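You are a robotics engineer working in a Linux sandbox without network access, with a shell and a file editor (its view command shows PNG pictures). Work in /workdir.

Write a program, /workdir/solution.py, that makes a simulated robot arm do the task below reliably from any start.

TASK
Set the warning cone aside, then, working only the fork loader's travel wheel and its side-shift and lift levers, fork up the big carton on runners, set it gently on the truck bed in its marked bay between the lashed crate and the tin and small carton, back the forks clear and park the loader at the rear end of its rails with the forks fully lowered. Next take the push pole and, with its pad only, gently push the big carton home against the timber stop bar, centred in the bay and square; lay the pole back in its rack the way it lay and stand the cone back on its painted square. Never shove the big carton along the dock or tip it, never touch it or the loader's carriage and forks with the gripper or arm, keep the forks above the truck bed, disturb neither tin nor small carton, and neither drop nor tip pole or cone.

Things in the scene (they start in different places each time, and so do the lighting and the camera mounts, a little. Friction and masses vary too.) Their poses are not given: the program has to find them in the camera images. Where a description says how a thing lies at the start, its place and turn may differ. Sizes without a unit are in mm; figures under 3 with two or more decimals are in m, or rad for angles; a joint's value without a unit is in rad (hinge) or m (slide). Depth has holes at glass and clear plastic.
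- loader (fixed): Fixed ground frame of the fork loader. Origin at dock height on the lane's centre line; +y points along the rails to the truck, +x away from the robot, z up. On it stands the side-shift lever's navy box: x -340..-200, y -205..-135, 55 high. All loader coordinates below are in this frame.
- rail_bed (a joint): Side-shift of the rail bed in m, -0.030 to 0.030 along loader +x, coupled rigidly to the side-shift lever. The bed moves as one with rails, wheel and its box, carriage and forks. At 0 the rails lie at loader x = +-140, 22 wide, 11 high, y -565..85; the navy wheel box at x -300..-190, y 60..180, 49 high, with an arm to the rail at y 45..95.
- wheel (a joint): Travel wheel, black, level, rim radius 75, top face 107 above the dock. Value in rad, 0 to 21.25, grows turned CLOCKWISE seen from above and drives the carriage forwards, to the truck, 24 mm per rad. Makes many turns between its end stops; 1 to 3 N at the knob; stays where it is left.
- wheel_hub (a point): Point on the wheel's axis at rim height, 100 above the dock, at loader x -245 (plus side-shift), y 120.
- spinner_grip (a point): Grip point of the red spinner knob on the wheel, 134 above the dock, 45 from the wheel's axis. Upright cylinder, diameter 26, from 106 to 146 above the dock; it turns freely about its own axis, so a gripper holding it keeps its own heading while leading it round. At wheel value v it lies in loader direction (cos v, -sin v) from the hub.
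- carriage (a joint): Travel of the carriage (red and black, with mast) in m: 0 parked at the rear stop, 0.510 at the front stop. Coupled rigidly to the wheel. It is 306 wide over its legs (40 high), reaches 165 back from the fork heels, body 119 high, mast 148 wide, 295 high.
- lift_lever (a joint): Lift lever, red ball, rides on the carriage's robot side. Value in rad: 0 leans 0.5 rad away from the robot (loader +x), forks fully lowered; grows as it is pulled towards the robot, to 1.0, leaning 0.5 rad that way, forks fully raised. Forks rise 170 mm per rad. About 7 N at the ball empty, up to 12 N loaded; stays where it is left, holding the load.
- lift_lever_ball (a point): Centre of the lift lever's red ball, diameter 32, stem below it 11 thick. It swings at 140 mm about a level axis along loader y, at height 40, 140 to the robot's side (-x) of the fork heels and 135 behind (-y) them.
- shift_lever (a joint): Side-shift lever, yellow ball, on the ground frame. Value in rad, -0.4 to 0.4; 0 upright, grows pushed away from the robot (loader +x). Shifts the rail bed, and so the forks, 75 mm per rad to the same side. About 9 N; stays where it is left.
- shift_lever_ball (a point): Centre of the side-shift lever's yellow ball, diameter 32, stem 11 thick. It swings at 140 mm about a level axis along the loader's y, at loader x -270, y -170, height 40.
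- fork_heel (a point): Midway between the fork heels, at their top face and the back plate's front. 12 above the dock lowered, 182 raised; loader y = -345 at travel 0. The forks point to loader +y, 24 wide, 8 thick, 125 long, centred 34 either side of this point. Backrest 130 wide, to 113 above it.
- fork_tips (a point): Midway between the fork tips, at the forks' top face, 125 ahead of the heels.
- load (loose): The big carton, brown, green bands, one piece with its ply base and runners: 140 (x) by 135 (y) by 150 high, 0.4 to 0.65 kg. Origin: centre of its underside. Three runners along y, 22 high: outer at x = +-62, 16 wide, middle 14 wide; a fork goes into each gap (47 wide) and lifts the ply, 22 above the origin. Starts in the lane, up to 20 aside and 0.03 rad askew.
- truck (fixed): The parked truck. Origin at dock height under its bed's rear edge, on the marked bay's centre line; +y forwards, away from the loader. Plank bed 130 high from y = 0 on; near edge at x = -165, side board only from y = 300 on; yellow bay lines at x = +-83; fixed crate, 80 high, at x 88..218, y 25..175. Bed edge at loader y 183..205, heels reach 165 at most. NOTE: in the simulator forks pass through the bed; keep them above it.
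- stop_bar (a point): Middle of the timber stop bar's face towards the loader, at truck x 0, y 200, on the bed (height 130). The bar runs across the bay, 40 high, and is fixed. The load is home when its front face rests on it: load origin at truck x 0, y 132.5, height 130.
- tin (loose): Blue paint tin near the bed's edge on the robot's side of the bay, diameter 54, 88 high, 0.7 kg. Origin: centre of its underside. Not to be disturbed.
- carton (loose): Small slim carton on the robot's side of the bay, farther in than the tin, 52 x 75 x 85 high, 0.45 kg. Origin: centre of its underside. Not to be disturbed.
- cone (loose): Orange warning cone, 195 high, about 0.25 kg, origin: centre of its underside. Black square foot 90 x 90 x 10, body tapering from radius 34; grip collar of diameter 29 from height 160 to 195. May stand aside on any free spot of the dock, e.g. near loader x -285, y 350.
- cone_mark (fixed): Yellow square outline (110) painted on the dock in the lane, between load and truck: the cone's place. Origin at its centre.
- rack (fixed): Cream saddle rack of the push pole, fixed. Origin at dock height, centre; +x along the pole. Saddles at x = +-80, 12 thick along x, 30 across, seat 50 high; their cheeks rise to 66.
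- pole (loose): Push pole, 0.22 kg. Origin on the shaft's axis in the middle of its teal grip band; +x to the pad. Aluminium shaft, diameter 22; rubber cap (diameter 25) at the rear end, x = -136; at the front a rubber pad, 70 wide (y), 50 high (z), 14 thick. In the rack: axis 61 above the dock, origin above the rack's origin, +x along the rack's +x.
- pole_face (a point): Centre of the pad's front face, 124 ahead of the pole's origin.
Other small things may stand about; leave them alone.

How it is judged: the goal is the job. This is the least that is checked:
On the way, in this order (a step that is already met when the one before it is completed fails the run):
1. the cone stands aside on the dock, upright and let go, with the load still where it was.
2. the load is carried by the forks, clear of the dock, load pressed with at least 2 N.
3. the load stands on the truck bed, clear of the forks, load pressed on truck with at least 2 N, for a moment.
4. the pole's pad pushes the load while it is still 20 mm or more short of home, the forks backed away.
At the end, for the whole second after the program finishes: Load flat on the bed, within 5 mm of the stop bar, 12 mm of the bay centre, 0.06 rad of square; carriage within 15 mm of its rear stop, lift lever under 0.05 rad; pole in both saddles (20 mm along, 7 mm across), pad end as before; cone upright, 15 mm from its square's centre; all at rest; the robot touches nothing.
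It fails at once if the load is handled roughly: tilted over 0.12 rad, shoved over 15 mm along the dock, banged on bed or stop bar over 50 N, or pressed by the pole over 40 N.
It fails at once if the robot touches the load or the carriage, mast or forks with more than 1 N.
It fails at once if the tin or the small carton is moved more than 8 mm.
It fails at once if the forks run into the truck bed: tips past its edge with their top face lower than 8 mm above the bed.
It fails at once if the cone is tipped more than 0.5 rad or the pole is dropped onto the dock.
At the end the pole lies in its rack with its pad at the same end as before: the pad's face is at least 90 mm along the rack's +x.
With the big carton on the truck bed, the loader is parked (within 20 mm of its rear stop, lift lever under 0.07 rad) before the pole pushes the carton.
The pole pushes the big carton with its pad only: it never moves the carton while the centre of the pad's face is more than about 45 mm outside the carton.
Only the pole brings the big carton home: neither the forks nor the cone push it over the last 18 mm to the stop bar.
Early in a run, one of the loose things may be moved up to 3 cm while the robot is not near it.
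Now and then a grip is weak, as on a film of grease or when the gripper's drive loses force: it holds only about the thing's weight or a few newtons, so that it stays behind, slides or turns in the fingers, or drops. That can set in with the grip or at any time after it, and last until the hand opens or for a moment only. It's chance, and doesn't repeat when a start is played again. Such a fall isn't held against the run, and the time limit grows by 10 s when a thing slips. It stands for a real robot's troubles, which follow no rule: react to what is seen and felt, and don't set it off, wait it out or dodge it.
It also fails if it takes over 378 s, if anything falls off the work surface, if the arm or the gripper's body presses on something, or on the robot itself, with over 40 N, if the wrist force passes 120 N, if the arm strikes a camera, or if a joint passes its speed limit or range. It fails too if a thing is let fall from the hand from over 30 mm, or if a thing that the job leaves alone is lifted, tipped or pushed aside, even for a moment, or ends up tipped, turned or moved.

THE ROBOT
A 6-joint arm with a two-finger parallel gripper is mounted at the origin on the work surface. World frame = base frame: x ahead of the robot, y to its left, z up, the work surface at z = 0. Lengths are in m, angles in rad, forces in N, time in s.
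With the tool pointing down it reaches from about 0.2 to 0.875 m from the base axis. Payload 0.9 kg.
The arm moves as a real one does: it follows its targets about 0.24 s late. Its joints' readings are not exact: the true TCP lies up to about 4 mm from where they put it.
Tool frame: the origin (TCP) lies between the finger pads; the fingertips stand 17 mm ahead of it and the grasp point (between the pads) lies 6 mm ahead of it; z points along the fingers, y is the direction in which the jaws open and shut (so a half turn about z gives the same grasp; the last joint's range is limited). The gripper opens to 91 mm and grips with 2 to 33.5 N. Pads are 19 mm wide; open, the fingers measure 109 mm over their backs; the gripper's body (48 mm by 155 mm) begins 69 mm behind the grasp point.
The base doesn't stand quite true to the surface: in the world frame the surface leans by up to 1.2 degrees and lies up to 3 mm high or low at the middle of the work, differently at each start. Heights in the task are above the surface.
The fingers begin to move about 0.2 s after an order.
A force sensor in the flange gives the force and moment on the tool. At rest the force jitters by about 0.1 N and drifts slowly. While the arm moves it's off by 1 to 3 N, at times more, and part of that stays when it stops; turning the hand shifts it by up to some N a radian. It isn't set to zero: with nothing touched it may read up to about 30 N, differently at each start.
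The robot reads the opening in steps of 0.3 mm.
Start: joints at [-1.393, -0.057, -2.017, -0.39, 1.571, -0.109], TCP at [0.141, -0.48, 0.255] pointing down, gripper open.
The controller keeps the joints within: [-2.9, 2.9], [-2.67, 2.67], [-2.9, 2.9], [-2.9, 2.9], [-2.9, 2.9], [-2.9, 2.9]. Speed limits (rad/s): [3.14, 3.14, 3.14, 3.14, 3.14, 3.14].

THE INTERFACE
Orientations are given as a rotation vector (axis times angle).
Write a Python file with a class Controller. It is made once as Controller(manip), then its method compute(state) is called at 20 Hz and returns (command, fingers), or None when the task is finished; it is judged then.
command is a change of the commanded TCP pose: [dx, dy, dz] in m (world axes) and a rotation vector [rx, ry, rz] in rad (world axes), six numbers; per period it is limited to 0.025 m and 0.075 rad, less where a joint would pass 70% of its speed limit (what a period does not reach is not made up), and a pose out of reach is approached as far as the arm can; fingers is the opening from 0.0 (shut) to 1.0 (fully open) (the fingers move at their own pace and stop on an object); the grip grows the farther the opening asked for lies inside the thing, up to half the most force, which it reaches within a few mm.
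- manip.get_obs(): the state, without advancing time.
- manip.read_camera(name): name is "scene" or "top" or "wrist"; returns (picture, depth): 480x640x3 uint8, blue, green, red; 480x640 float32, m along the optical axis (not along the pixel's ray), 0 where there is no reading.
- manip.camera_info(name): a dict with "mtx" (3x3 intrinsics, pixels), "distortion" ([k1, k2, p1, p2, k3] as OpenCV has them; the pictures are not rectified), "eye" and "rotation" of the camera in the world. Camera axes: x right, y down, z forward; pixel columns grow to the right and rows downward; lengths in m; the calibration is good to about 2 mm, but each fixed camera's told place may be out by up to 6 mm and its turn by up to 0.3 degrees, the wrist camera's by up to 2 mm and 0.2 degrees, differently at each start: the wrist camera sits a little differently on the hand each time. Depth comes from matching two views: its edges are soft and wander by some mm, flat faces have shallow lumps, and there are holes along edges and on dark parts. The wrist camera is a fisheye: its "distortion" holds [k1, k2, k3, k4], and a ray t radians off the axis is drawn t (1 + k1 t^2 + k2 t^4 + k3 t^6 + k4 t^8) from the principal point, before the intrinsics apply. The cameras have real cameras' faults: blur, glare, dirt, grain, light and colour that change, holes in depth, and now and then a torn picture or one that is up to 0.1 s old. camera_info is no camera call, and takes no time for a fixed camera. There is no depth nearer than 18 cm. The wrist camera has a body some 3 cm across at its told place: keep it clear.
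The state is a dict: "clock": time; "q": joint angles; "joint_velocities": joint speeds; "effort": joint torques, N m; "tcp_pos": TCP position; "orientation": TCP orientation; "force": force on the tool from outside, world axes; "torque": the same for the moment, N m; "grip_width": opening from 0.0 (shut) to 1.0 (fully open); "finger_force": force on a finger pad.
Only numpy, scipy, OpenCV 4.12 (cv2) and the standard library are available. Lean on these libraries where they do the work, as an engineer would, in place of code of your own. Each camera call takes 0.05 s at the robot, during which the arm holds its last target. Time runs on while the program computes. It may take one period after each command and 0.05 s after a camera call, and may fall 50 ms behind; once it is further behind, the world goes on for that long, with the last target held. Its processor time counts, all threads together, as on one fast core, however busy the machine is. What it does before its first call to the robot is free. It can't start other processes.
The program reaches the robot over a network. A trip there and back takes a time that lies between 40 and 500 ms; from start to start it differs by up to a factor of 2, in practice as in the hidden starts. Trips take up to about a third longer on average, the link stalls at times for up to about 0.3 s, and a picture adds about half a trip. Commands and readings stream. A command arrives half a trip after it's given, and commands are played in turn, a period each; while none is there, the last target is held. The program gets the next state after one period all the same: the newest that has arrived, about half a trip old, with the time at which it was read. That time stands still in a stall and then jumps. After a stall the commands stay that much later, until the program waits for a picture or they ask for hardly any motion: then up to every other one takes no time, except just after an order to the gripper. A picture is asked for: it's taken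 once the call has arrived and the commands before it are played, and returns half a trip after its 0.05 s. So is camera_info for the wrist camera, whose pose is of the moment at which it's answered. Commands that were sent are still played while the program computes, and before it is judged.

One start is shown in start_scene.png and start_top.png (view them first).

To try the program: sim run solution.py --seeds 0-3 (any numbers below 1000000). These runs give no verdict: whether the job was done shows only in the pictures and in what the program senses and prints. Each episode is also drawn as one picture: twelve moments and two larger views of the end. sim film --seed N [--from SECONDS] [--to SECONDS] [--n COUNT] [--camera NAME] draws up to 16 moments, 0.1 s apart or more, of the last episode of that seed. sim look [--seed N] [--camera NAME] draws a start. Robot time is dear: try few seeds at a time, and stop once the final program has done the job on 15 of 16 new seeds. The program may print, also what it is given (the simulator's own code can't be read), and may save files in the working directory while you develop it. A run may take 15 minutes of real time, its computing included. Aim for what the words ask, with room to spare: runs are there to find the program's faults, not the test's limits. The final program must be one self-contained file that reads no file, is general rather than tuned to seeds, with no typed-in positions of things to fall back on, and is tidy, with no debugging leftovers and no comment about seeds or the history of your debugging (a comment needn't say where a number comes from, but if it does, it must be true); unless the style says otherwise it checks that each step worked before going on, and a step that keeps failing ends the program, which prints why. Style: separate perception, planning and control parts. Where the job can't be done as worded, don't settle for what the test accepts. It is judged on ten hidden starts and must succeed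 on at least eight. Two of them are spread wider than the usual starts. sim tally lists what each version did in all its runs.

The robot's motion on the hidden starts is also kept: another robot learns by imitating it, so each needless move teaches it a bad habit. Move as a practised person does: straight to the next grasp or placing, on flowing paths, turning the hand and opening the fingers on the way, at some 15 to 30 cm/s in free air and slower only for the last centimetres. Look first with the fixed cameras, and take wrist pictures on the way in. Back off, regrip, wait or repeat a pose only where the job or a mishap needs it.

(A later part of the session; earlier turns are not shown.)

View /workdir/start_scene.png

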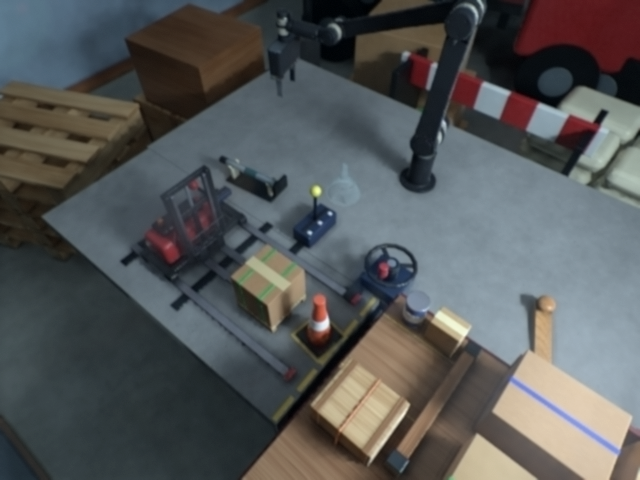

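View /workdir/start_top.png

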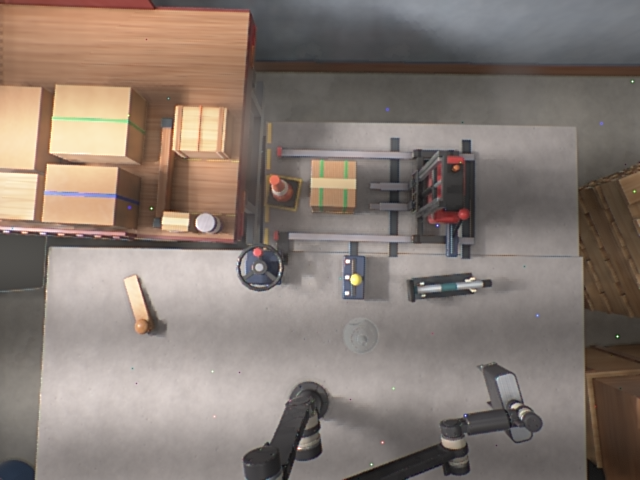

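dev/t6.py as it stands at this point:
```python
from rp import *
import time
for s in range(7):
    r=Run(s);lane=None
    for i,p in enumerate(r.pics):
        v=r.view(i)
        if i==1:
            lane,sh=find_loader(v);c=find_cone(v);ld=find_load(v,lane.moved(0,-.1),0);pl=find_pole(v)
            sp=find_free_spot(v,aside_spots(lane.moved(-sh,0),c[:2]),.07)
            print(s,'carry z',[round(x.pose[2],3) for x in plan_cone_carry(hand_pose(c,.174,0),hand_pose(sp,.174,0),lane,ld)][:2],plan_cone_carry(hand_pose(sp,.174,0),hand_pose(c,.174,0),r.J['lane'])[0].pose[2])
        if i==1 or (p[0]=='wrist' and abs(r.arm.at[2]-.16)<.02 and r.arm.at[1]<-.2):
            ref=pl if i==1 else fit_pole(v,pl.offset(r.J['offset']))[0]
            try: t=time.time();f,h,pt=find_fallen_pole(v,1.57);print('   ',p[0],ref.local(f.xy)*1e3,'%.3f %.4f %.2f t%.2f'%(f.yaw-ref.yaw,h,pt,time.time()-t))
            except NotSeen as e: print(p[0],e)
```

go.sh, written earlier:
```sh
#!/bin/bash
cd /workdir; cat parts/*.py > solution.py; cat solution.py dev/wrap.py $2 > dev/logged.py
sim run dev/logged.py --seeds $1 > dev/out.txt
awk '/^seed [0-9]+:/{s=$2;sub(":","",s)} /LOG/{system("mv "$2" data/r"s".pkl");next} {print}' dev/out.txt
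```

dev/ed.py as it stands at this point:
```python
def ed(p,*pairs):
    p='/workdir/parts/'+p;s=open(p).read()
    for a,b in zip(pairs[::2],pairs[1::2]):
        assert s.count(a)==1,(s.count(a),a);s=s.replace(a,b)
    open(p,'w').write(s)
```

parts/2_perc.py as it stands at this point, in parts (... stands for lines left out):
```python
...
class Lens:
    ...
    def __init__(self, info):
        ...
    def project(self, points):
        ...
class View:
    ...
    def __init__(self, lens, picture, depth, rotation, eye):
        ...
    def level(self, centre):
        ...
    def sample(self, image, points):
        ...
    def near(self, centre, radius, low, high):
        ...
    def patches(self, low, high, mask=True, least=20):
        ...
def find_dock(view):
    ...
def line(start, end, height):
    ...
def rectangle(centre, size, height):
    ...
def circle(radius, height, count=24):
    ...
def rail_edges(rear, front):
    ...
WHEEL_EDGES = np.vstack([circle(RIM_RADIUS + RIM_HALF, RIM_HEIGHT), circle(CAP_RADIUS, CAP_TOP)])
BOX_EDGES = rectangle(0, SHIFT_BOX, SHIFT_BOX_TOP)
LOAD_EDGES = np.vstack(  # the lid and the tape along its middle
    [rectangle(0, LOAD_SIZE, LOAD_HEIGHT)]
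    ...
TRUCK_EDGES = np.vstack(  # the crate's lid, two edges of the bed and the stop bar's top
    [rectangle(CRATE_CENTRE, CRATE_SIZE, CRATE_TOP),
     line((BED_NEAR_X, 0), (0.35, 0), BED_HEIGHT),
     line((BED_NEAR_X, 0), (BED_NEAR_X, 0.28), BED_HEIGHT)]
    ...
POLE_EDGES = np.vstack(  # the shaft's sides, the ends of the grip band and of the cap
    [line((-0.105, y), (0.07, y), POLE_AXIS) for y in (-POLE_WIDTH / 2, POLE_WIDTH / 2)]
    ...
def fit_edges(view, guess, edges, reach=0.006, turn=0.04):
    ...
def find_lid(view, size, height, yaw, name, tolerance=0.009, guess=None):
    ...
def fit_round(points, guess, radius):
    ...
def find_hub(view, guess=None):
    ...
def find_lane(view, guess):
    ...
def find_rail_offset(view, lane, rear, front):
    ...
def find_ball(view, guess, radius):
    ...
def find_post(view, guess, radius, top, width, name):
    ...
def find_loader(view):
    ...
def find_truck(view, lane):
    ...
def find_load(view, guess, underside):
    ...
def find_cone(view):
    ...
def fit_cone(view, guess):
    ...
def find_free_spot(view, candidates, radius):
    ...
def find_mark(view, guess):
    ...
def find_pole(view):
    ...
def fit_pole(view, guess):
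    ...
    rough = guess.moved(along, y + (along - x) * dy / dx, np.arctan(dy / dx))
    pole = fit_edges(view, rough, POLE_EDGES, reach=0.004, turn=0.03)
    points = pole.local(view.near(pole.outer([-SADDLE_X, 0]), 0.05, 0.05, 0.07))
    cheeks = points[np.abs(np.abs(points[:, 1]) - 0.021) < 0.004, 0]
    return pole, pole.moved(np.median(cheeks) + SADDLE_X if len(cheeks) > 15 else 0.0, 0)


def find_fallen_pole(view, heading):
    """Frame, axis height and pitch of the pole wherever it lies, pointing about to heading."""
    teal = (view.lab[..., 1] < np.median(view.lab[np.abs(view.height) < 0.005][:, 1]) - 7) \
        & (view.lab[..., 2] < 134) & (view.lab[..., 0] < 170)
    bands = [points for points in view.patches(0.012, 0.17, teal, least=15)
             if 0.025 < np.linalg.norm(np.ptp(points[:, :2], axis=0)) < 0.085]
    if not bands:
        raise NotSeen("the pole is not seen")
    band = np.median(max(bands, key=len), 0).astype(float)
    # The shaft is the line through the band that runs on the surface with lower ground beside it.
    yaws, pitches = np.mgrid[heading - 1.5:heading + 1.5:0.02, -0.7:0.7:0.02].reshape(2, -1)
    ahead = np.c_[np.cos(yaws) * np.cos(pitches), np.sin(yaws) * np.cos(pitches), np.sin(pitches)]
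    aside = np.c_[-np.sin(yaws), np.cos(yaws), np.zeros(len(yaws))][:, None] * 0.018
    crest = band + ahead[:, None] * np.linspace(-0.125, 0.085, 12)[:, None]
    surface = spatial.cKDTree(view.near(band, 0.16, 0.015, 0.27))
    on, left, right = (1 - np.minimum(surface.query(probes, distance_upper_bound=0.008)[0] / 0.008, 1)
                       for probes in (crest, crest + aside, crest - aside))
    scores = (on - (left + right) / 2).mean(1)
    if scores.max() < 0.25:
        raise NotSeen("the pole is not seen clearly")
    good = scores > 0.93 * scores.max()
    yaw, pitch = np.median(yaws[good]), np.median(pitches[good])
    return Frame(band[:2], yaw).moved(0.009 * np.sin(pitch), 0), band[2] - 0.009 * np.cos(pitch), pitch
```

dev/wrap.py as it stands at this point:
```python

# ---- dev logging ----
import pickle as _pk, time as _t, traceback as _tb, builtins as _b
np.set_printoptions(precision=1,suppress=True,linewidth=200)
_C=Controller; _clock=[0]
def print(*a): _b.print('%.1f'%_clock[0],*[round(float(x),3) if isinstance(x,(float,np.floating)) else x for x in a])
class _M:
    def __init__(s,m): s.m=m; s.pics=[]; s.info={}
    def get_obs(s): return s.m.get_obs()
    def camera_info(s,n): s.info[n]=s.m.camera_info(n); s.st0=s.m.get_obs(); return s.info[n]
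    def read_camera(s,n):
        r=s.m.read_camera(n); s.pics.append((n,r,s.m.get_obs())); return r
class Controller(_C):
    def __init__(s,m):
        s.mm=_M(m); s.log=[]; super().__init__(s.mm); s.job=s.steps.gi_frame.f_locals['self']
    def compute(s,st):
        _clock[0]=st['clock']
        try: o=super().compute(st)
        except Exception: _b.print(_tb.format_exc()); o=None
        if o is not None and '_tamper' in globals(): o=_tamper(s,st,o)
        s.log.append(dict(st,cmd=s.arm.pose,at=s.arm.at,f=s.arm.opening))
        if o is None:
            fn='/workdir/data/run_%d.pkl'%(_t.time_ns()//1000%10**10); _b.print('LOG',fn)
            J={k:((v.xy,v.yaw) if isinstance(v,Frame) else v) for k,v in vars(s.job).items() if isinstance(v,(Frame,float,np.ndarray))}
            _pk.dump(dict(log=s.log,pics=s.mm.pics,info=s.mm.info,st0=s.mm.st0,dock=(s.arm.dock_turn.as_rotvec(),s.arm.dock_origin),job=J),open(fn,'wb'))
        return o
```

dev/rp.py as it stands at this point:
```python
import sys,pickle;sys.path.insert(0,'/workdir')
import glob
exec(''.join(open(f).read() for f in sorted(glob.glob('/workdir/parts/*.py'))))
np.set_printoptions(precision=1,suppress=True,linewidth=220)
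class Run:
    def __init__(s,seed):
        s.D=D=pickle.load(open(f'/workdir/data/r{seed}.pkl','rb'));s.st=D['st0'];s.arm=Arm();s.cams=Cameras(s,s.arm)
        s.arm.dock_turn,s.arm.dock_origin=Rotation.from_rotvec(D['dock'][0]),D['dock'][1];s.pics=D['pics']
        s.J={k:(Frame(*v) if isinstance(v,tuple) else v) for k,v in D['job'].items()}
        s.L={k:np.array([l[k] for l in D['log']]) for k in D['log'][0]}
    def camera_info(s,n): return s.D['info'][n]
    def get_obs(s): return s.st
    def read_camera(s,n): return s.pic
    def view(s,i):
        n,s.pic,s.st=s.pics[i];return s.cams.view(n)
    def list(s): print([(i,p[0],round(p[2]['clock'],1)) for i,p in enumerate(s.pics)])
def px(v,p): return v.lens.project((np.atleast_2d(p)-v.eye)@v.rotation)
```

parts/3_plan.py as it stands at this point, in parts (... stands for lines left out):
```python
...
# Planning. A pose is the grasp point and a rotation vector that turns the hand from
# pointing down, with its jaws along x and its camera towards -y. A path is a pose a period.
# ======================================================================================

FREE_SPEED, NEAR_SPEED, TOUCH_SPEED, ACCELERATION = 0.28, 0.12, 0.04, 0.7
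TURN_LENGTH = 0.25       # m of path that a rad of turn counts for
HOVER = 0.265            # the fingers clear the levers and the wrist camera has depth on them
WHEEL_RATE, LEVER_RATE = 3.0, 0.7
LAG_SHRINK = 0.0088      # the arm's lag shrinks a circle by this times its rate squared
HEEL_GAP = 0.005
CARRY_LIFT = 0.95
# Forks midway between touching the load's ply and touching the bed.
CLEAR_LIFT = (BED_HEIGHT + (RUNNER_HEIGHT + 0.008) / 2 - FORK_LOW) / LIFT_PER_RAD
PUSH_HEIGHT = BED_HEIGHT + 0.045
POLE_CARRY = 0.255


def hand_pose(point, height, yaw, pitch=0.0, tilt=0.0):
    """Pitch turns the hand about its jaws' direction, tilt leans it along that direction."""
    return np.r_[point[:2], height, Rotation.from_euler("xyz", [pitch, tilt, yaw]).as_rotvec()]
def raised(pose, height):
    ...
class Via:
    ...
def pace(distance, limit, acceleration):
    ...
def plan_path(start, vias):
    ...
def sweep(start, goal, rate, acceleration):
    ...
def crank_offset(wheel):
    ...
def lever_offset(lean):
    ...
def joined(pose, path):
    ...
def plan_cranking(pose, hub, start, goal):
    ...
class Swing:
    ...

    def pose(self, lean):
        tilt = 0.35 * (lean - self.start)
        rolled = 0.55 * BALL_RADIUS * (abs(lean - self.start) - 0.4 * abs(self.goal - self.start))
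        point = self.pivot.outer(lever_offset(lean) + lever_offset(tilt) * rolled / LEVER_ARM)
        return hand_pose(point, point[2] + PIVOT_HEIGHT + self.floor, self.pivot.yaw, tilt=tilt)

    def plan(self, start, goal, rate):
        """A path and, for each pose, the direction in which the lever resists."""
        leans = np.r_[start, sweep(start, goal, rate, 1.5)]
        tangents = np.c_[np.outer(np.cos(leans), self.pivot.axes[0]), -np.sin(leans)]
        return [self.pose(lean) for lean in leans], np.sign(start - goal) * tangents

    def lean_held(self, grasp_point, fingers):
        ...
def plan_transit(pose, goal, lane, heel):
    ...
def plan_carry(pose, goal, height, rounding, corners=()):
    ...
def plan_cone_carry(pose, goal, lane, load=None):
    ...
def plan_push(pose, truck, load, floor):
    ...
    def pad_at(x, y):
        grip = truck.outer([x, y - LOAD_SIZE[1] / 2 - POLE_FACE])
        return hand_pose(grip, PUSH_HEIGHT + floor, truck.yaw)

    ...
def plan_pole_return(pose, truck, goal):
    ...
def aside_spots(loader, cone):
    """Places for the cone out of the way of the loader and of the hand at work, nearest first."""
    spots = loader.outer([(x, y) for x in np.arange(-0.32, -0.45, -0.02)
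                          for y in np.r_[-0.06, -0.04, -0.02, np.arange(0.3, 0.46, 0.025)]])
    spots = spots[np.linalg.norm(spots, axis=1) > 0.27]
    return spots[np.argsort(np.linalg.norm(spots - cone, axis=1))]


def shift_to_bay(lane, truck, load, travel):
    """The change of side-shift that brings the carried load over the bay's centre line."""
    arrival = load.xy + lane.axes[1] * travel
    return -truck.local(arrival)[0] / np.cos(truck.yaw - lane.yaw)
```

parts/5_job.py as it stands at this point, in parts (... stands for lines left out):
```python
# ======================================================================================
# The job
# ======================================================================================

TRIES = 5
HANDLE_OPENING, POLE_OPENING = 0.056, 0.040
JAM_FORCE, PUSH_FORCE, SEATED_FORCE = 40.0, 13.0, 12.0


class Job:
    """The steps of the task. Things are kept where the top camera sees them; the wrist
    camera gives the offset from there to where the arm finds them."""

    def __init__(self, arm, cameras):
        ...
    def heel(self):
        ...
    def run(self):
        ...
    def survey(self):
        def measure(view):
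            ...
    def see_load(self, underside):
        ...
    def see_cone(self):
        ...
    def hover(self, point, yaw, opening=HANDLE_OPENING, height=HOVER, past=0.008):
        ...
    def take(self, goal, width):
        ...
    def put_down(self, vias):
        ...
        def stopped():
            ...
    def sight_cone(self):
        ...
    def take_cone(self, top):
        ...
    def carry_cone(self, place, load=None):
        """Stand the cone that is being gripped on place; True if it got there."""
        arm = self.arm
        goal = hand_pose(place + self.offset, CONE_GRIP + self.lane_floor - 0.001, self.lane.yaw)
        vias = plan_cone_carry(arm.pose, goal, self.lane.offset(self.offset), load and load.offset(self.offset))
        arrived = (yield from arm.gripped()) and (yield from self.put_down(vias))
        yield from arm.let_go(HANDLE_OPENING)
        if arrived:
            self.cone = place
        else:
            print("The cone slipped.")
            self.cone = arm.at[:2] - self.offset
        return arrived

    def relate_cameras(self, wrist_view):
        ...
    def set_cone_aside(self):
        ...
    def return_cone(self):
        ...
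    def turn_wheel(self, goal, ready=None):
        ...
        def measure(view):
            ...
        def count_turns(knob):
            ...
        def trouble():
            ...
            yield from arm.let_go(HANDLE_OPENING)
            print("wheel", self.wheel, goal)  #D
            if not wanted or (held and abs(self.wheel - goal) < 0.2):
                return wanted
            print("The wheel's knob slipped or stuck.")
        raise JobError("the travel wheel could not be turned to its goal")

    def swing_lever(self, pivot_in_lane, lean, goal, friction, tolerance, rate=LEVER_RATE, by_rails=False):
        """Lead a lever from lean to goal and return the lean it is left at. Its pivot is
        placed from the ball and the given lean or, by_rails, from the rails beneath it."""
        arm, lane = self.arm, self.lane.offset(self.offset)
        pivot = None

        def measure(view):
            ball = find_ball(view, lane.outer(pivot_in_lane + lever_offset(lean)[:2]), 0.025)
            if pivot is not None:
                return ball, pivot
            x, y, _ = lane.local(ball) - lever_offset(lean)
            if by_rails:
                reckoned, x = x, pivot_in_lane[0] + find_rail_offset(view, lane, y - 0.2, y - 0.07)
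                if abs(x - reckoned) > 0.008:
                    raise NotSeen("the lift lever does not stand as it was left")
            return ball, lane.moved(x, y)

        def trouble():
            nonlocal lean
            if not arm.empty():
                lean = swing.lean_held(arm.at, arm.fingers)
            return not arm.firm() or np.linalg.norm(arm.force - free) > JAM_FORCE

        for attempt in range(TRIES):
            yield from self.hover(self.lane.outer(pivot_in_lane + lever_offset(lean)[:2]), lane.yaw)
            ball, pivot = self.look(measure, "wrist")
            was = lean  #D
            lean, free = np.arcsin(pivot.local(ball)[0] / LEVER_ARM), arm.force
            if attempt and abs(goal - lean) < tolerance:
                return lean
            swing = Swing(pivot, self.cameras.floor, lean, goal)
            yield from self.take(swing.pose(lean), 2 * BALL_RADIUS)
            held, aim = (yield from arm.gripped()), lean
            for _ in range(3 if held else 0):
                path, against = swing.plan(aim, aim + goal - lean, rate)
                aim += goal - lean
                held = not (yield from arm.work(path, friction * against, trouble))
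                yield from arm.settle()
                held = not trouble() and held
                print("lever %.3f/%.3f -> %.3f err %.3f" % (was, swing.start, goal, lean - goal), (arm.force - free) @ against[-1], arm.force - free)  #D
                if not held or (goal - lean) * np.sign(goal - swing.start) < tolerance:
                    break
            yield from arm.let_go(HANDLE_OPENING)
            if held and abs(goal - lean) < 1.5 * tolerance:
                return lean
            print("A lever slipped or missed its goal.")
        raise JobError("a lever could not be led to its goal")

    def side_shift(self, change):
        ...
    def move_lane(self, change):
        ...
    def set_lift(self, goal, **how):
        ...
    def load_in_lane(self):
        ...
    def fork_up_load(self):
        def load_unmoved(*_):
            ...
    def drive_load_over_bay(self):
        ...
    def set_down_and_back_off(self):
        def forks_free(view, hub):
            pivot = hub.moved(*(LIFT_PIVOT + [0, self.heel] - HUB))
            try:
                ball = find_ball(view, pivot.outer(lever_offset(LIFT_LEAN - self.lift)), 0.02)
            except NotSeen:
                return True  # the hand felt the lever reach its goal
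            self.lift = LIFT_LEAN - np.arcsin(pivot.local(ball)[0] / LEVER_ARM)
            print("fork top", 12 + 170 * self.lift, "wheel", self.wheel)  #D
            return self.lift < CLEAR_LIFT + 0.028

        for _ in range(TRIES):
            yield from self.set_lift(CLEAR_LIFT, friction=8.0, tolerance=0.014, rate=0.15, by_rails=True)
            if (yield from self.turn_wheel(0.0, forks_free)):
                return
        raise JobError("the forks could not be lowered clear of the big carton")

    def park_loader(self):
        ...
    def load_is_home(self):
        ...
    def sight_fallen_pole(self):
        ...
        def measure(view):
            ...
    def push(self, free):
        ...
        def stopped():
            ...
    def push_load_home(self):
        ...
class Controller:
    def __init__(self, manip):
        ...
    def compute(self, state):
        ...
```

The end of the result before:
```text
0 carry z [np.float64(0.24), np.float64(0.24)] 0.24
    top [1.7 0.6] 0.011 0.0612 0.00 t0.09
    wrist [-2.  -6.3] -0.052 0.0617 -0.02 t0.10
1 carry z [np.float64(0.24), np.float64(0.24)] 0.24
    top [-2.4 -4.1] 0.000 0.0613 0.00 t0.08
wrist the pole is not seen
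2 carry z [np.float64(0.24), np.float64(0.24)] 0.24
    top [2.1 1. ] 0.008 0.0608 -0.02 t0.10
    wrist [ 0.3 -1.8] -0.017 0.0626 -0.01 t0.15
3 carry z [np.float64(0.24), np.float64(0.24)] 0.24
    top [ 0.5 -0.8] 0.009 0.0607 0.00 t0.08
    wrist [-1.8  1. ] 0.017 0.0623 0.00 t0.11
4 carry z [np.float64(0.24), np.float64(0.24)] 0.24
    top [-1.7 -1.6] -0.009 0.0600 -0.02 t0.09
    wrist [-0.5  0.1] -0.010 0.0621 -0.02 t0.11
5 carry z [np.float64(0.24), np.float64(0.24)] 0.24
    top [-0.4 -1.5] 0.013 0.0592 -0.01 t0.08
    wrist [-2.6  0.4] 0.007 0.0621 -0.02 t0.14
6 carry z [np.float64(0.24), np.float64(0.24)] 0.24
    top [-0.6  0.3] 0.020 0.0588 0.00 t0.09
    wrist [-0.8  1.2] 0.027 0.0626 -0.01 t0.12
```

```bash
cd /workdir/dev; cat >> ed.py <<'E'
def cut(p,a,b,new):
    p='/workdir/parts/'+p;s=open(p).read();i=s.index(a);j=s.index(b,i) if b else len(s);open(p,'w').write(s[:i]+new+s[j:])
E
python3 - <<'E'
from ed import *
cut('2_perc.py','def find_fallen_pole','    # The shaft is','''def find_grip_band(view):
    """The point on top of the pole's teal band, in its middle."""
    light, red, yellow = cv2.split(cv2.blur(view.lab, (3, 3)) - np.median(view.lab[np.abs(view.height) < 0.005], 0))
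    labels, _ = ndimage.label((red < -6) & (yellow < 6) & (light < 20))
    bands = []
    for label, box in enumerate(ndimage.find_objects(labels), 1):
        inside = labels[box] == label
        heights = view.height[box][inside]
        heights = heights[(heights > 0.012) & (heights < 0.17)]
        if len(heights) < 15:
            continue
        crest = np.percentile(heights, 70)
        rays = view.lens.rays[box][inside] @ view.rotation.T
        flat = (view.eye + rays * (crest - 0.007 - view.eye[2]) / rays[:, 2:])[:, :2]
        centre, sides, _ = cv2.minAreaRect(flat.astype(np.float32))
        if 0.03 < max(sides) < 0.07 and min(sides) < 0.035:
            bands.append((len(flat), *centre, crest))
    if not bands:
        raise NotSeen("the pole is not seen")
    return np.array(max(bands)[1:])


def find_fallen_pole(view, heading):
    """Frame, axis height and pitch of the pole wherever it lies, pointing about to heading."""
    band = find_grip_band(view)
''')
E
cd ..; python3 dev/t6.py | grep -v carry; time dev/go.sh 7-10
```

```text
    top [0.  0.9] 0.011 0.0632 0.00 t0.15
    wrist [ 1.4 -0.1] -0.002 0.0629 0.00 t0.12
    top [-2.9 -3.3] -0.020 0.0629 0.02 t0.09
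    wrist [-5.  -6.6] -0.018 0.0627 0.00 t0.13
    top [3.5 0.7] 0.018 0.0620 -0.02 t0.13
    wrist [ 1.7 -1.2] -0.007 0.0628 0.00 t0.17
    top [-1.   0.2] 0.009 0.0616 0.00 t0.11
    wrist [1.  0.3] 0.017 0.0631 0.00 t0.12
    top [-3.5  0.2] 0.001 0.0618 0.00 t0.11
    wrist [ 1.3 -0.5] -0.010 0.0630 0.00 t0.12
    top [ 2.6 -0.4] 0.003 0.0608 0.00 t0.10
    wrist [0.9 0.1] -0.003 0.0630 -0.01 t0.15
    top [-1.7  1.4] 0.020 0.0606 -0.01 t0.11
    wrist [1.7 0.8] 0.017 0.0633 0.00 t0.14
seed 7: stopped at 107.31 s: the program stopped with an error, or used up its computing time (107.31 s, 0.28 s of it while the program computed)
  peaks (forces smoothed over 0.04 s; joint_speed as a share of its limit): {'wrist_N': 26.23, 'joint_speed': 0.32}
  printed:
    Traceback (most recent call last):
      File "/workdir/dev/logged.py", line 1316, in compute
        _pk.dump(dict(log=s.log,pics=s.mm.pics,info=s.mm.info,st0=s.mm.st0,dock=(s.arm.dock_turn.as_rotvec(),s.arm.dock_origin),job=J),open(fn,'wb'))
        ~~~~~~~~^^^^^^^^^^^^^^^^^^^^^^^^^^^^^^^^^^^^^^^^^^^^^^^^^^^^^^^^^^^^^^^^^^^^^^^^^^^^^^^^^^^^^^^^^^^^^^^^^^^^^^^^^^^^^^^^^^^^^^^^^^^^^^^^^^^^^
    OSError: [Errno 27] File too large
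    6.5 offset [2.8 3.7] 0.002 cone [-6.9 57.4] mark [-8.9 61.4]
    10.3 lane corr [-0.  -0.1] load [ -1.5 -91.2] 0.02
    18.9 wheel 7.479 7.494
    26.9 lever 0.500/0.500 -> -0.450 err 0.012 12.295 [ 7.2  2.9 13.4]
    27.2 carried [ -1.4 -94.1] to bay 16.485
    33.0 lever -0.087/-0.087 -> 0.132 err -0.002 12.144 [-11.7   2.2   3.8]
    33.3 carried [ -1.  -94.3] to bay -0.331
    44.4 wheel 21.155 21.2
    50.1 lever -0.438/-0.420 -> -0.282 err -0.006 12.061 [-13.9  -1.1   4.6]
    54.1 fork top 146.084 wheel 21.141
    63.3 wheel 0.012 0.0
    71.7 lever -0.289/-0.289 -> 0.500 err -0.007 12.913 [-10.1   2.    8.4]
    71.9 parked at -1.265
    71.9 on truck [ 0.5 44.1] 0.031
    75.1 pole [ 0.3 -0. ] 0.0
    83.9 push [  1.2 -60.4 176.6] [ -4.6 -10.6  -0.5]
    88.8 on truck [  4.  132.4] 0.003
    91.8 pole [-0.6 -1.5] 0.006
    99.8 cone off [-303.   -78.7] 0.195
    106.9 cone off [0.8 0.6] 0.195
    106.9 The job is done.
seed 8: ran (116.97 s, 0.37 s of it while the program computed)
  peaks (forces smoothed over 0.04 s; joint_speed as a share of its limit): {'wrist_N': 26.57, 'joint_speed': 0.31}
  printed:
    7.0 offset [-0.7  6.5] -0.004 cone [18.2 56.9] mark [18.2 58.9]
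    8.3 The cone slipped.
    15.9 lane corr [ 0.1 -0. ] load [  16.7 -114.7] -0.012
    21.8 lever -0.033/-0.033 -> 0.189 err 0.001 12.774 [-11.9  -1.    5.6]
    22.1 lane corr [0.4 0.3] load [  -0.4 -114.9] -0.013
    30.7 wheel 6.495 6.542
    39.1 lever 0.500/0.500 -> -0.450 err 0.014 12.778 [10.3  2.7  8. ]
    39.4 carried [  -0.4 -115.2] to bay -26.59
    45.7 lever 0.195/0.195 -> -0.160 err 0.012 11.571 [11.1 -0.8  3.9]
    46.0 carried [   0.  -115.2] to bay -1.303
    57.6 wheel 21.157 21.2
    63.4 lever -0.436/-0.426 -> -0.282 err -0.004 11.69 [-13.7  -1.8   5.4]
    67.4 fork top 144.381 wheel 21.144
    76.6 wheel 0.005 0.0
    84.7 lever -0.279/-0.279 -> 0.500 err -0.001 13.456 [-9.3  1.4 11.1]
    84.9 parked at -1.562
    84.9 on truck [ 1.5 42.1] 0.008
    88.1 pole [0.5 0. ] 0.0
    97.0 push [  1.7 -60.1 171.5] [ -2.1 -12.   -0.1]
    101.8 on truck [  2.  131.6] 0.005
    104.8 pole [ 0.2 -1.2] -0.001
    108.1 cone off [-333.3  -82.6] 0.194
    115.2 cone off [0.7 0. ] 0.194
    115.2 The job is done.
seed 9: ran (109.02 s, 0.33 s of it while the program computed)
  peaks (forces smoothed over 0.04 s; joint_speed as a share of its limit): {'wrist_N': 25.35, 'joint_speed': 0.33}
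  printed:
    6.5 offset [-7.2 -2.9] -0.006 cone [ 8.  71.6] mark [ 8.  71.6]
    10.2 lane corr [-0.1 -0.1] load [ 25.9 -88.3] 0.028
    16.0 lever -0.236/-0.236 -> 0.110 err 0.004 11.611 [-11.3  -0.1   3.1]
    16.3 lane corr [ 0.1 -0.8] load [  0.1 -87.4] 0.027
    25.1 wheel 7.594 7.609
    33.3 lever 0.500/0.500 -> -0.450 err 0.017 15.521 [11.2  3.2 12.4]
    33.6 carried [  0.1 -88.6] to bay -23.325
    39.4 lever 0.113/0.113 -> -0.198 err 0.017 13.105 [11.7  0.2  8.1]
    39.7 carried [  0.1 -88.9] to bay -1.304
    50.5 wheel 21.181 21.2
    56.3 lever -0.433/-0.430 -> -0.282 err 0.014 11.534 [ -7.7  -0.5 -14.7]
    60.4 fork top 142.394 wheel 21.191
    69.5 wheel 0.051 0.0
    77.7 lever -0.267/-0.267 -> 0.500 err 0.000 13.348 [-10.4   0.7   8.8]
    77.9 parked at 2.769
    77.9 on truck [ 1.6 44.3] 0.037
    80.8 pole [-0.4 -0. ] 0.0
    89.5 push [  1.4 -55.7 170.3] [ 0.4 -7.4 -1.8]
    94.2 on truck [  4.9 131.7] 0.002
    97.2 pole [-1. -0.] -0.002
    100.4 cone off [-308.3  -94.4] 0.195
    107.3 cone off [ 0.3 -1.3] 0.195
    107.3 The job is done.
seed 10: ran (101.24 s, 0.39 s of it while the program computed)
  peaks (forces smoothed over 0.04 s; joint_speed as a share of its limit): {'wrist_N': 27.35, 'joint_speed': 0.36}
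  printed:
    6.5 offset [1.6 3. ] -0.002 cone [ 3.6 73.2] mark [ 3.6 73.2]
    10.1 lane corr [-0.1 -0.1] load [  17.2 -126.6] 0.014
    15.5 lever -0.230/-0.230 -> -0.000 err 0.006 12.918 [-12.9   1.9   4.3]
    15.8 lane corr [1.2 0.1] load [  -1.5 -126.8] 0.016
    23.9 wheel 6.031 6.029
    32.1 lever 0.500/0.500 -> -0.450 err 0.008 13.954 [10.9  1.1  9.5]
    32.4 carried [  -1.7 -126.9] to bay -2.86
    44.2 wheel 21.153 21.2
    50.0 lever -0.442/-0.442 -> -0.282 err -0.001 12.698 [-14.7   1.1   5.3]
    53.9 fork top 140.53 wheel 21.12
    62.9 wheel 0.052 0.0
    70.7 lever -0.256/-0.256 -> 0.500 err -0.007 16.858 [-13.2   1.8  11. ]
    70.8 parked at 1.656
    70.8 on truck [ 5.6 29.7] 0.03
    74.1 pole [ 0.2 -0. ] 0.0
    82.6 push [  1.6 -58.4 174.2] [-1.1 -9.3 -1.3]
    87.1 on truck [  3.9 132.1] 0.009
    90.0 pole [-0.8 -2.1] 0.002
    92.9 cone off [-306.8  -87.3] 0.195
    99.5 cone off [ 1.2 -1.8] 0.194
    99.5 The job is done.
seed 7 drawn, picture: /workdir/pics/film_23_7.png
seed 8 drawn, picture: /workdir/pics/film_23_8.png
seed 9 drawn, picture: /workdir/pics/film_23_9.png
seed 10 drawn, picture: /workdir/pics/film_23_10.png
4 run

real	1m44.126s
user	0m0.041s
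sys	0m0.019s
```

```bash
cd /workdir; sed -i 's/s.pics.append((n,r,s.m.get_obs()))/s.pics.append((n,(r[0],(np.minimum(r[1],6)*1e4).astype("u2")),s.m.get_obs())); del s.pics[:-40]/' dev/wrap.py
sed -i 's/    def read_camera(s,n): return s.pic/    def read_camera(s,n): return s.pic[0],(s.pic[1]*1e-4 if s.pic[1].dtype=="u2" else s.pic[1])/' dev/rp.py
cat > dev/t7.py <<'E'
from rp import *
for s,te,err in((8,63.4,-.004),(9,56.3,.014),(10,50.0,-.001)):
    r=Run(s);L=r.L;lane=r.J['lane'].offset(r.J['offset'])
    m=np.flatnonzero((L['clock']>te-2.4)&(L['clock']<te+1.1));xe=L['at'][np.searchsorted(L['clock'],te),0]
    print(s);print(np.c_[L['clock'][m],12+170*(.5-np.arcsin(np.sin(-.282+err)+(L['at'][m,0]-xe)/.14)),L['force'][m]-L['force'][m[0]],L['grip_width'][m]*91][::3].T)
    for i,p in enumerate(r.pics):
        if p[0]=='wrist' and te-6<p[2]['clock']<te+5:
            v=r.view(i);b=lane.local(find_ball(v,lane.outer([-.19,.03]),.025));h=lane.local(find_hub(v,lane.outer(HUB)))
            print(' t',round(p[2]['clock'],1),'ball',b*1e3,'hub',h*1e3,'rail',round(find_rail_offset(v,lane,-.17,-.04)*1e3,1))
E
python3 dev/t7.py
```

```text
8
[[ 61.   61.2  61.3  61.5  61.6  61.8  61.9  62.1  62.2  62.4  62.5  62.7  62.8  63.   63.1  63.1  63.4  63.6  63.7  63.9  64.   64.2  64.3  64.5]
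 [168.7 169.1 169.3 169.2 169.7 169.6 169.6 169.3 166.3 162.7 159.4 155.2 152.3 150.3 148.5 148.5 145.6 145.5 145.4 145.5 145.4 145.  145.2 145.3]
 [  0.   -1.1  -1.   -0.8 -14.   -7.   -7.6  -9.   -7.9  -8.2  -7.6  -7.3 -12.8 -15.5 -15.2 -15.2 -15.1 -15.  -15.  -11.6  -7.1  -0.7  -1.   -0.1]
 [  0.    0.2  -0.4   0.3  -0.2  -1.   -1.3  -1.4  -0.6  -0.9  -0.6  -0.4  -1.2  -1.9  -1.4  -1.4  -1.7  -1.5  -1.7  -1.6  -0.6   0.2   0.2   0. ]
 [  0.   -0.1   0.5   0.8   9.    8.6   8.3   4.9   1.6   1.2   0.7   0.8   3.5   5.6   5.4   5.4   5.8   5.5   6.    6.7   6.8   0.7   1.    0.6]
 [ 56.1  56.1  56.1  52.7  32.7  31.1  31.1  31.1  31.1  31.1  31.1  31.1  31.1  31.1  31.1  31.1  31.1  31.1  31.1  31.1  31.9  48.5  55.6  56.1]]
 t 60.0 ball [-197.8   25.3  166.4] hub [-244.8  117.4] rail -0.4
 t 66.2 ball [-178.9   25.3  172.9] hub [-245.4  117.1] rail -1.0
9
[[ 53.9  54.1  54.2  54.4  54.5  54.7  54.8  55.   55.1  55.2  55.4  55.6  55.7  55.9  56.   56.2  56.3  56.4  56.6  56.8  56.9  57.   57.2  57.4]
 [169.1 169.7 169.7 169.8 169.9 169.9 169.8 168.7 164.8 160.9 155.3 151.2 149.6 146.4 144.  142.9 142.6 142.5 142.5 142.6 138.6 137.  140.9 144.6]
 [  0.    0.6   0.2   0.5  -1.1  -1.4  -2.2  -3.9  -4.2  -2.3   0.4   0.4  -6.5  -7.6  -7.4  -7.7  -7.8  -7.6  -5.7  -2.    0.8   0.3   0.9   0.6]
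 [  0.   -1.   -0.    0.1  -0.2  -0.   -0.   -0.7  -0.7   0.1  -0.3  -0.6   0.6  -0.9  -0.6  -0.4  -0.6  -0.5  -0.5  -0.3   0.5  -0.2  -0.   -0.9]
 [  0.   -1.   -1.   -0.5   1.1   1.2   1.4  -1.5  -4.5  -8.5 -14.3 -17.1 -16.5 -16.  -15.9 -15.9 -15.7 -15.8 -14.9 -14.8  -1.6  -1.3  -1.1  -1.5]
 [ 56.1  56.1  56.1  50.1  31.1  31.1  31.1  31.1  31.1  31.1  31.1  31.1  31.1  31.1  31.1  31.1  31.1  31.1  31.1  31.1  38.2  53.   55.9  56.1]]
 t 52.9 ball [-199.2   30.4  166.6] hub [-246.   121.3] rail -0.8
 t 59.1 ball [-178.    30.3  174. ] hub [-246.1  120.8] rail -1.1
10
[[ 47.6  47.8  47.9  48.   48.3  48.4  48.6  48.7  48.8  49.   49.1  49.3  49.4  49.6  49.8  49.9  50.   50.2  50.4  50.5  50.7  50.8  51.   51.1]
 [171.7 171.7 171.7 172.6 172.2 172.2 172.1 169.5 166.  161.7 158.5 155.  152.7 148.3 146.1 145.3 145.1 145.  145.1 145.  144.8 145.2 145.6 145.2]
 [  0.   -0.1  -0.  -16.3  -6.6  -7.  -11.3  -9.8  -9.4  -9.   -8.9 -14.8 -14.9 -14.  -14.1 -14.4 -14.4 -14.1  -9.5  -6.   -0.2   0.3  -0.2  -0.2]
 [  0.   -0.5  -0.6  -0.5  -0.5  -0.5  -0.3  -0.8  -0.3   0.3   0.   -0.2   0.1   0.2   0.3   0.4   0.5   0.6   0.1   0.2  -0.1  -0.8  -1.   -0.9]
 [  0.    0.9   0.8  14.    9.1   9.1   7.5   4.2   2.3   2.8   2.    5.4   5.5   5.2   5.5   5.6   5.5   5.8   6.3   6.7   0.6   0.2  -0.9  -0.1]
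 [ 56.1  56.1  46.9  34.   31.1  31.1  31.1  31.1  31.1  31.1  31.1  31.1  31.1  31.1  31.1  31.1  31.1  31.1  31.1  31.9  50.6  55.9  55.9  56.1]]
 t 46.5 ball [-197.    26.9  166.7] hub [-243.8  120.6] rail 2.9
 t 52.7 ball [-174.1   26.4  175.5] hub [-243.7  118.5] rail 3.1
```

```bash
cd /workdir; cat > dev/t8.py <<'E'
from rp import *
for s in (0,1,2,3,4,5,6,8,9,10):
    r=Run(s);lane=r.J['lane'].offset(r.J['offset'])
    for i,p in enumerate(r.pics):
        if p[0]=='wrist' and 42<p[2]['clock']<68:
            v=r.view(i)
            try:b=lane.local(find_ball(v,lane.outer([-.19,.03]),.025));h=lane.local(find_hub(v,lane.outer(HUB)))
            except NotSeen: continue
            P=lane.local(v.near(v.eye,.3,-.004,.004));c=np.linalg.lstsq(np.c_[P[:,:2],np.ones(len(P))],P[:,2],rcond=None)[0]
            ro=find_rail_offset(v,lane,-.17,-.04)
            q=lane.local(v.near(lane.outer([-.14,-.1]),.06,.008,.016));q=q[abs(q[:,0]+.14)<.02,0]
            print(s,'ball',b*1e3,'hub-rail %.1f'%((h[0]+.245-ro)*1e3),'depthrail-rail %.1f'%((np.median(q)+.14-ro)*1e3),'slope',c[:2]*1e3)
E
python3 dev/t8.py
```

```text
0 ball [-203.    26.   164.9] hub-rail -1.1 depthrail-rail -0.5 slope [ 0.4 -6. ]
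0 ball [-178.9   27.7  174.7] hub-rail -1.7 depthrail-rail -1.0 slope [ 1.  -2.2]
1 ball [-197.3   28.2  166.2] hub-rail -1.2 depthrail-rail -1.2 slope [-0.9 -5. ]
1 ball [-174.2   27.9  174.9] hub-rail -1.2 depthrail-rail -1.1 slope [-0.3 -7.1]
2 ball [-203.4   26.2  165.4] hub-rail 0.0 depthrail-rail -0.5 slope [-7.5 -5.9]
2 ball [-180.8   27.7  173.5] hub-rail 0.5 depthrail-rail 0.5 slope [-7.  -1.5]
3 ball [-203.8   26.6  165.8] hub-rail -0.7 depthrail-rail 0.0 slope [-1.3  3. ]
3 ball [-181.    27.   174.1] hub-rail 0.5 depthrail-rail 0.5 slope [-0.5  3.5]
4 ball [-201.4   26.   167. ] hub-rail -1.9 depthrail-rail 0.0 slope [-0.8 -0.4]
4 ball [-178.2   26.3  175.3] hub-rail -2.0 depthrail-rail 0.0 slope [-0.3 -0.3]
5 ball [-199.8   24.7  165.9] hub-rail -0.0 depthrail-rail -0.2 slope [-2.8 -3.6]
5 ball [-177.2   25.5  174.6] hub-rail -0.1 depthrail-rail -0.1 slope [-2.4 -1.4]
6 ball [-201.5   25.2  166.1] hub-rail 0.1 depthrail-rail 0.0 slope [-3.2  3.7]
6 ball [-179.2   24.7  173.8] hub-rail 1.2 depthrail-rail 0.5 slope [-2.6  4.1]
8 ball [-197.8   25.3  166.4] hub-rail 0.5 depthrail-rail -0.1 slope [-4.4 -0.6]
8 ball [-178.9   25.3  172.9] hub-rail 0.6 depthrail-rail 0.1 slope [-3.8 -0.7]
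9 ball [-199.2   30.4  166.6] hub-rail -0.3 depthrail-rail 0.5 slope [-4.3 -2.5]
9 ball [-178.    30.3  174. ] hub-rail 0.0 depthrail-rail 0.5 slope [-3.8 -2.4]
10 ball [-197.    26.9  166.7] hub-rail -1.7 depthrail-rail -0.2 slope [-0.1 -3.3]
10 ball [-174.1   26.4  175.5] hub-rail -1.8 depthrail-rail -0.6 slope [ 0.8 -5.5]
```

```bash
cd /workdir/dev; python3 - <<'E'
from ed import *
ed('2_perc.py','def find_grip_band','''def find_landing(trace):
    """The lean at which the lift lever turned heavier because the load no longer helped it down.

    trace holds (lean, resisting force) along the way; None if it shows no such step."""
    trace = np.array(trace)
    leans, forces = trace[trace[:, 0] > trace[0, 0] + 0.03].T
    steps = [(forces[i:i + 4].mean() - forces[i - 4:i].mean(), leans[i - 1]) for i in range(4, len(leans) - 3)]
    rise, lean = max(steps, default=(0.0, None))
    return lean if rise > 2.5 else None


def find_grip_band''')
cut('3_plan.py','# Forks midway','PUSH_HEIGHT','''LANDING_LIFT = (BED_HEIGHT + RUNNER_HEIGHT - FORK_LOW) / LIFT_PER_RAD
FORK_CLEARANCE = 0.0065 / LIFT_PER_RAD  # lift to lower after the landing: about half the room there is
''')
ed('5_job.py','''goal, friction, tolerance, rate=LEVER_RATE, by_rails=False):
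        """Lead a lever from lean to goal and return the lean it is left at. Its pivot is
        placed from the ball and the given lean or, by_rails, from the rails beneath it."""''','''goal, friction, tolerance, landing=False):
        """Lead a lever from lean to goal and return the lean it is left at.

        For the load's landing the swing is slow, its pivot is placed from the rails rather
        than from the given lean, and its goal is revised by where the landing is felt."""''',
"if by_rails:","if landing:",
"        pivot = None\n","        pivot, rate = None, LANDING_RATE if landing else LEVER_RATE\n",
'''arm.fingers)
            return not''','''arm.fingers)
                trace.append((lean, (free - arm.force) @ swing.tangent(lean)))
            return not''',
"            held, aim = (yield from arm.gripped()), lean\n","            held, aim, trace = (yield from arm.gripped()), lean, []\n",
'''                if not held or (goal - lean) * np.sign(goal - swing.start) < tolerance:
                    break
            yield from arm.let_go(HANDLE_OPENING)
            if held and abs(goal - lean) < 1.5 * tolerance:
                return lean
''','''                if not held:
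                    break
                if landing and (felt := find_landing(trace)) is not None:
                    goal = lean_after_landing(felt)
                    print("landed at", 12 + 170 * (.5 - felt), "clear", 170 * (lean - felt))  #D
                if (goal - lean) * direction < tolerance:
                    yield from arm.let_go(HANDLE_OPENING)
                    return lean
            yield from arm.let_go(HANDLE_OPENING)
''',"if attempt and abs(goal - lean) < tolerance:","if attempt and (goal - lean) * direction < tolerance:",
"self.lane.offset(self.offset)\n        pivot,","self.lane.offset(self.offset)\n        direction = np.sign(goal - lean)\n        pivot,",
"CLEAR_LIFT + 0.028","LANDING_LIFT - 0.25 * FORK_CLEARANCE",
"self.set_lift(CLEAR_LIFT, friction=8.0, tolerance=0.014, rate=0.15, by_rails=True)","self.set_lift(LANDING_LIFT - 0.75 * FORK_CLEARANCE, friction=8.0, tolerance=0.016, landing=True)",
"PUSH_FORCE, SEATED_FORCE = 40.0, 13.0","PUSH_FORCE, SEATED_FORCE = 40.0, 13.0")
ed('3_plan.py',"WHEEL_RATE, LEVER_RATE = 3.0, 0.7","WHEEL_RATE, LEVER_RATE, LANDING_RATE = 3.0, 0.7, 0.13",
'''        tangents = np.c_[np.outer(np.cos(leans), self.pivot.axes[0]), -np.sin(leans)]
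''','''        tangents = np.array([self.tangent(lean) for lean in leans])
''','''    def plan(self''','''    def tangent(self, lean):
        return np.r_[np.cos(lean) * self.pivot.axes[0], -np.sin(lean)]

    def plan(self''','def shift_to_bay','''def lean_after_landing(felt):
    """Where to leave the lift lever; a landing felt far later than is possible is not trusted."""
    return min(felt, LIFT_LEAN - LANDING_LIFT + 0.025) + FORK_CLEARANCE


def shift_to_bay''')
E
cd ..; cat > dev/t9.py <<'E'
from rp import *
for s,te,err in((0,63.3,0),(1,59.4,.01),(2,64.7,.006),(3,61.3,.002),(4,58.1,.007),(5,61.7,.005),(6,54,.008),(8,63.4,-.004),(9,56.3,.014),(10,50.0,-.001)):
    r=Run(s);L=r.L
    m=np.flatnonzero((L['clock']>te-3)&(L['clock']<te)&(L['finger_force']>10));lean=np.arcsin(np.sin(-.282+err)+(L['at'][m,0]-L['at'][m[-1],0])/.14)
    f=-(L['force'][m,0]*np.cos(lean)-L['force'][m,2]*np.sin(lean));k=12+170*(.5-lean)>157
    print(s,12+170*(.5-find_landing(np.c_[lean,f])),find_landing(np.c_[lean,f][k]))
E
python3 dev/t9.py; dev/go.sh 7 | grep -v lever; dev/go.sh 10-12
```

```text
0 153.42566154567044 None
1 154.6614356402769 None
2 150.57608676932364 None
3 151.99406722777186 None
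4 154.9954235268777 None
5 151.47363857527458 None
6 150.87432924618884 None
8 152.90241709224233 None
9 151.20580905025236 None
10 156.32993231431504 None
seed 7: ran (106.98 s, 0.35 s of it while the program computed)
  peaks (forces smoothed over 0.04 s; joint_speed as a share of its limit): {'wrist_N': 26.32, 'joint_speed': 0.31}
  printed:
    6.5 offset [2.7 4. ] 0.002 cone [-6.8 56.7] mark [-8.8 60.7]
    10.3 lane corr [-0.1 -0.1] load [ -1.4 -91.3] 0.019
    18.9 wheel 7.476 7.49
    27.2 carried [ -1.3 -94.4] to bay 16.579
    33.3 carried [ -1.  -94.4] to bay -0.287
    44.4 wheel 21.154 21.2
    54.1 fork top 148.233 wheel 21.137
    63.3 wheel 0.018 0.0
    71.7 parked at -2.441
    71.7 on truck [ 0.6 44.1] 0.031
    74.9 pole [0.3 0. ] 0.0
    83.7 push [  1.  -60.4 176.4] [ -4.7 -10.7  -0.3]
    88.6 on truck [  3.6 132.5] 0.003
    91.6 pole [-0.8 -1.5] 0.004
    97.9 cone off [-303.6  -77.4] 0.195
    105.2 cone off [0.9 0.8] 0.195
    105.2 The job is done.
seed 7 drawn, picture: /workdir/pics/film_24_7.png
1 run
seed 10: ran (101.02 s, 0.31 s of it while the program computed)
  peaks (forces smoothed over 0.04 s; joint_speed as a share of its limit): {'wrist_N': 27.17, 'joint_speed': 0.37}
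  printed:
    6.5 offset [1.6 2.9] -0.001 cone [ 3.6 73.8] mark [ 3.6 73.8]
    10.0 lane corr [-0.   0.2] load [  17.4 -126.8] 0.01
    15.5 lever -0.233/-0.233 -> -0.001 err 0.006 12.783 [-12.7   2.4   4.2]
    15.8 lane corr [1.1 0.4] load [  -1.7 -127. ] 0.016
    23.9 wheel 6.029 6.032
    32.1 lever 0.500/0.500 -> -0.450 err 0.008 13.848 [11.   1.4  9.1]
    32.4 carried [  -1.8 -126.8] to bay -2.917
    44.2 wheel 21.133 21.2
    50.1 lever -0.442/-0.440 -> -0.295 err 0.000 11.706 [-13.9   1.4   5.6]
    50.1 landed at 156.388 clear 9.304
    54.0 fork top 143.053 wheel 21.101
    62.9 wheel 0.053 0.0
    70.8 lever -0.271/-0.271 -> 0.500 err -0.009 17.466 [-13.7   2.3  11.2]
    71.0 parked at 1.877
    71.0 on truck [ 5. 29.] 0.029
    74.0 pole [0.1 0. ] 0.0
    82.5 push [  1.5 -57.9 174.3] [-1.1 -8.6 -1.3]
    86.9 on truck [  4.1 132.1] 0.01
    89.8 pole [-1.4 -2.3] 0.003
    92.7 cone off [-306.4  -88.1] 0.195
    99.3 cone off [ 0.9 -1.9] 0.194
    99.3 The job is done.
seed 11: ran (120.08 s, 0.34 s of it while the program computed)
  peaks (forces smoothed over 0.04 s; joint_speed as a share of its limit): {'wrist_N': 25.82, 'joint_speed': 0.32}
  printed:
    6.9 offset [4.7 7.3] -0.002 cone [11.6 56.2] mark [11.6 58.2]
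    11.6 lane corr [-0.1  0.3] load [-22.  -89.6] -0.022
    17.5 lever 0.098/0.098 -> -0.195 err 0.009 12.19 [11.2 -2.   6. ]
    17.8 lane corr [-0.3 -0.7] load [  0.2 -87.8] -0.027
    27.0 wheel 7.575 7.586
    35.3 lever 0.500/0.500 -> -0.450 err 0.007 10.992 [ 7.1  4.3 10.9]
    35.5 carried [  0.5 -92.1] to bay 23.344
    41.8 lever -0.190/-0.190 -> 0.121 err 0.000 11.821 [-11.4   1.3   4.3]
    42.1 carried [ -0.1 -92.6] to bay 0.541
    53.1 wheel 21.183 21.2
    59.3 lever -0.443/-0.442 -> -0.295 err -0.005 13.084 [-15.   -1.4   4.2]
    63.2 fork top 148.61 wheel 21.209
    72.5 wheel 0.001 0.0
    81.0 lever -0.304/-0.304 -> 0.500 err -0.004 12.651 [-9.1 -0.2  9.7]
    81.3 parked at -4.12
    81.3 on truck [-0.5 42.4] -0.024
    84.2 pole [-0.4  0. ] 0.0
    86.4 push [-291.2 -663.1   58. ] [-0.4 -0.2  1.2]
    88.0 on truck [-0.5 42.4] -0.026
    91.0 pole [-1.2 -1.3] -0.001
    99.7 push [  1.  -62.4 172.2] [ -4.8 -12.5   0.1]
    104.6 on truck [ -0.2 132.7] -0.002
    107.7 pole [-1.2  0.3] 0.003
    111.2 cone off [-338.8  -71.1] 0.195
    118.2 cone off [0.2 2.4] 0.196
    118.2 The job is done.
seed 12: ran (108.21 s, 0.33 s of it while the program computed)
  peaks (forces smoothed over 0.04 s; joint_speed as a share of its limit): {'wrist_N': 28.26, 'joint_speed': 0.32}
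  printed:
    6.6 offset [ 1.5 -1.8] -0.003 cone [25.4 76. ] mark [25.4 78. ]
    10.3 lane corr [-0.1  0.1] load [  16.  -121.7] -0.019
    15.7 lever -0.302/-0.302 -> -0.089 err -0.001 12.542 [-12.9   0.5   3.2]
    16.0 lane corr [-0.2  0.5] load [   0.7 -122. ] -0.024
    24.2 wheel 6.209 6.223
    32.5 lever 0.500/0.500 -> -0.450 err 0.019 14.954 [11.8  2.  10.1]
    32.8 carried [   0.6 -121.8] to bay 13.042
    38.5 lever -0.089/-0.089 -> 0.085 err -0.001 13.56 [-13.2   0.4   4.2]
    38.8 carried [   0.4 -121.9] to bay 0.258
    50.1 wheel 21.119 21.2
    55.8 lever -0.431/-0.426 -> -0.295 err -0.010 12.403 [-14.3  -1.8   4.4]
    59.7 fork top 147.334 wheel 21.086
    68.7 wheel 0.044 0.0
    76.9 lever -0.296/-0.296 -> 0.500 err -0.000 14.577 [-11.3   0.1   9.7]
    77.1 parked at 2.109
    77.1 on truck [-0.3 31.7] -0.033
    80.1 pole [1.1 0. ] 0.0
    88.9 push [  0.8 -54.3 172.5] [-0.1 -5.5 -0.7]
    93.8 on truck [ -0.2 132. ] 0.004
    96.6 pole [-5.3 -1.4] -0.002
    100.1 cone off [-323.   -92.6] 0.194
    106.5 cone off [ 2.5 -3.9] 0.193
    106.5 The job is done.
seed 10 drawn, picture: /workdir/pics/film_27_10.png
seed 11 drawn, picture: /workdir/pics/film_27_11.png
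seed 12 drawn, picture: /workdir/pics/film_27_12.png
3 run
```

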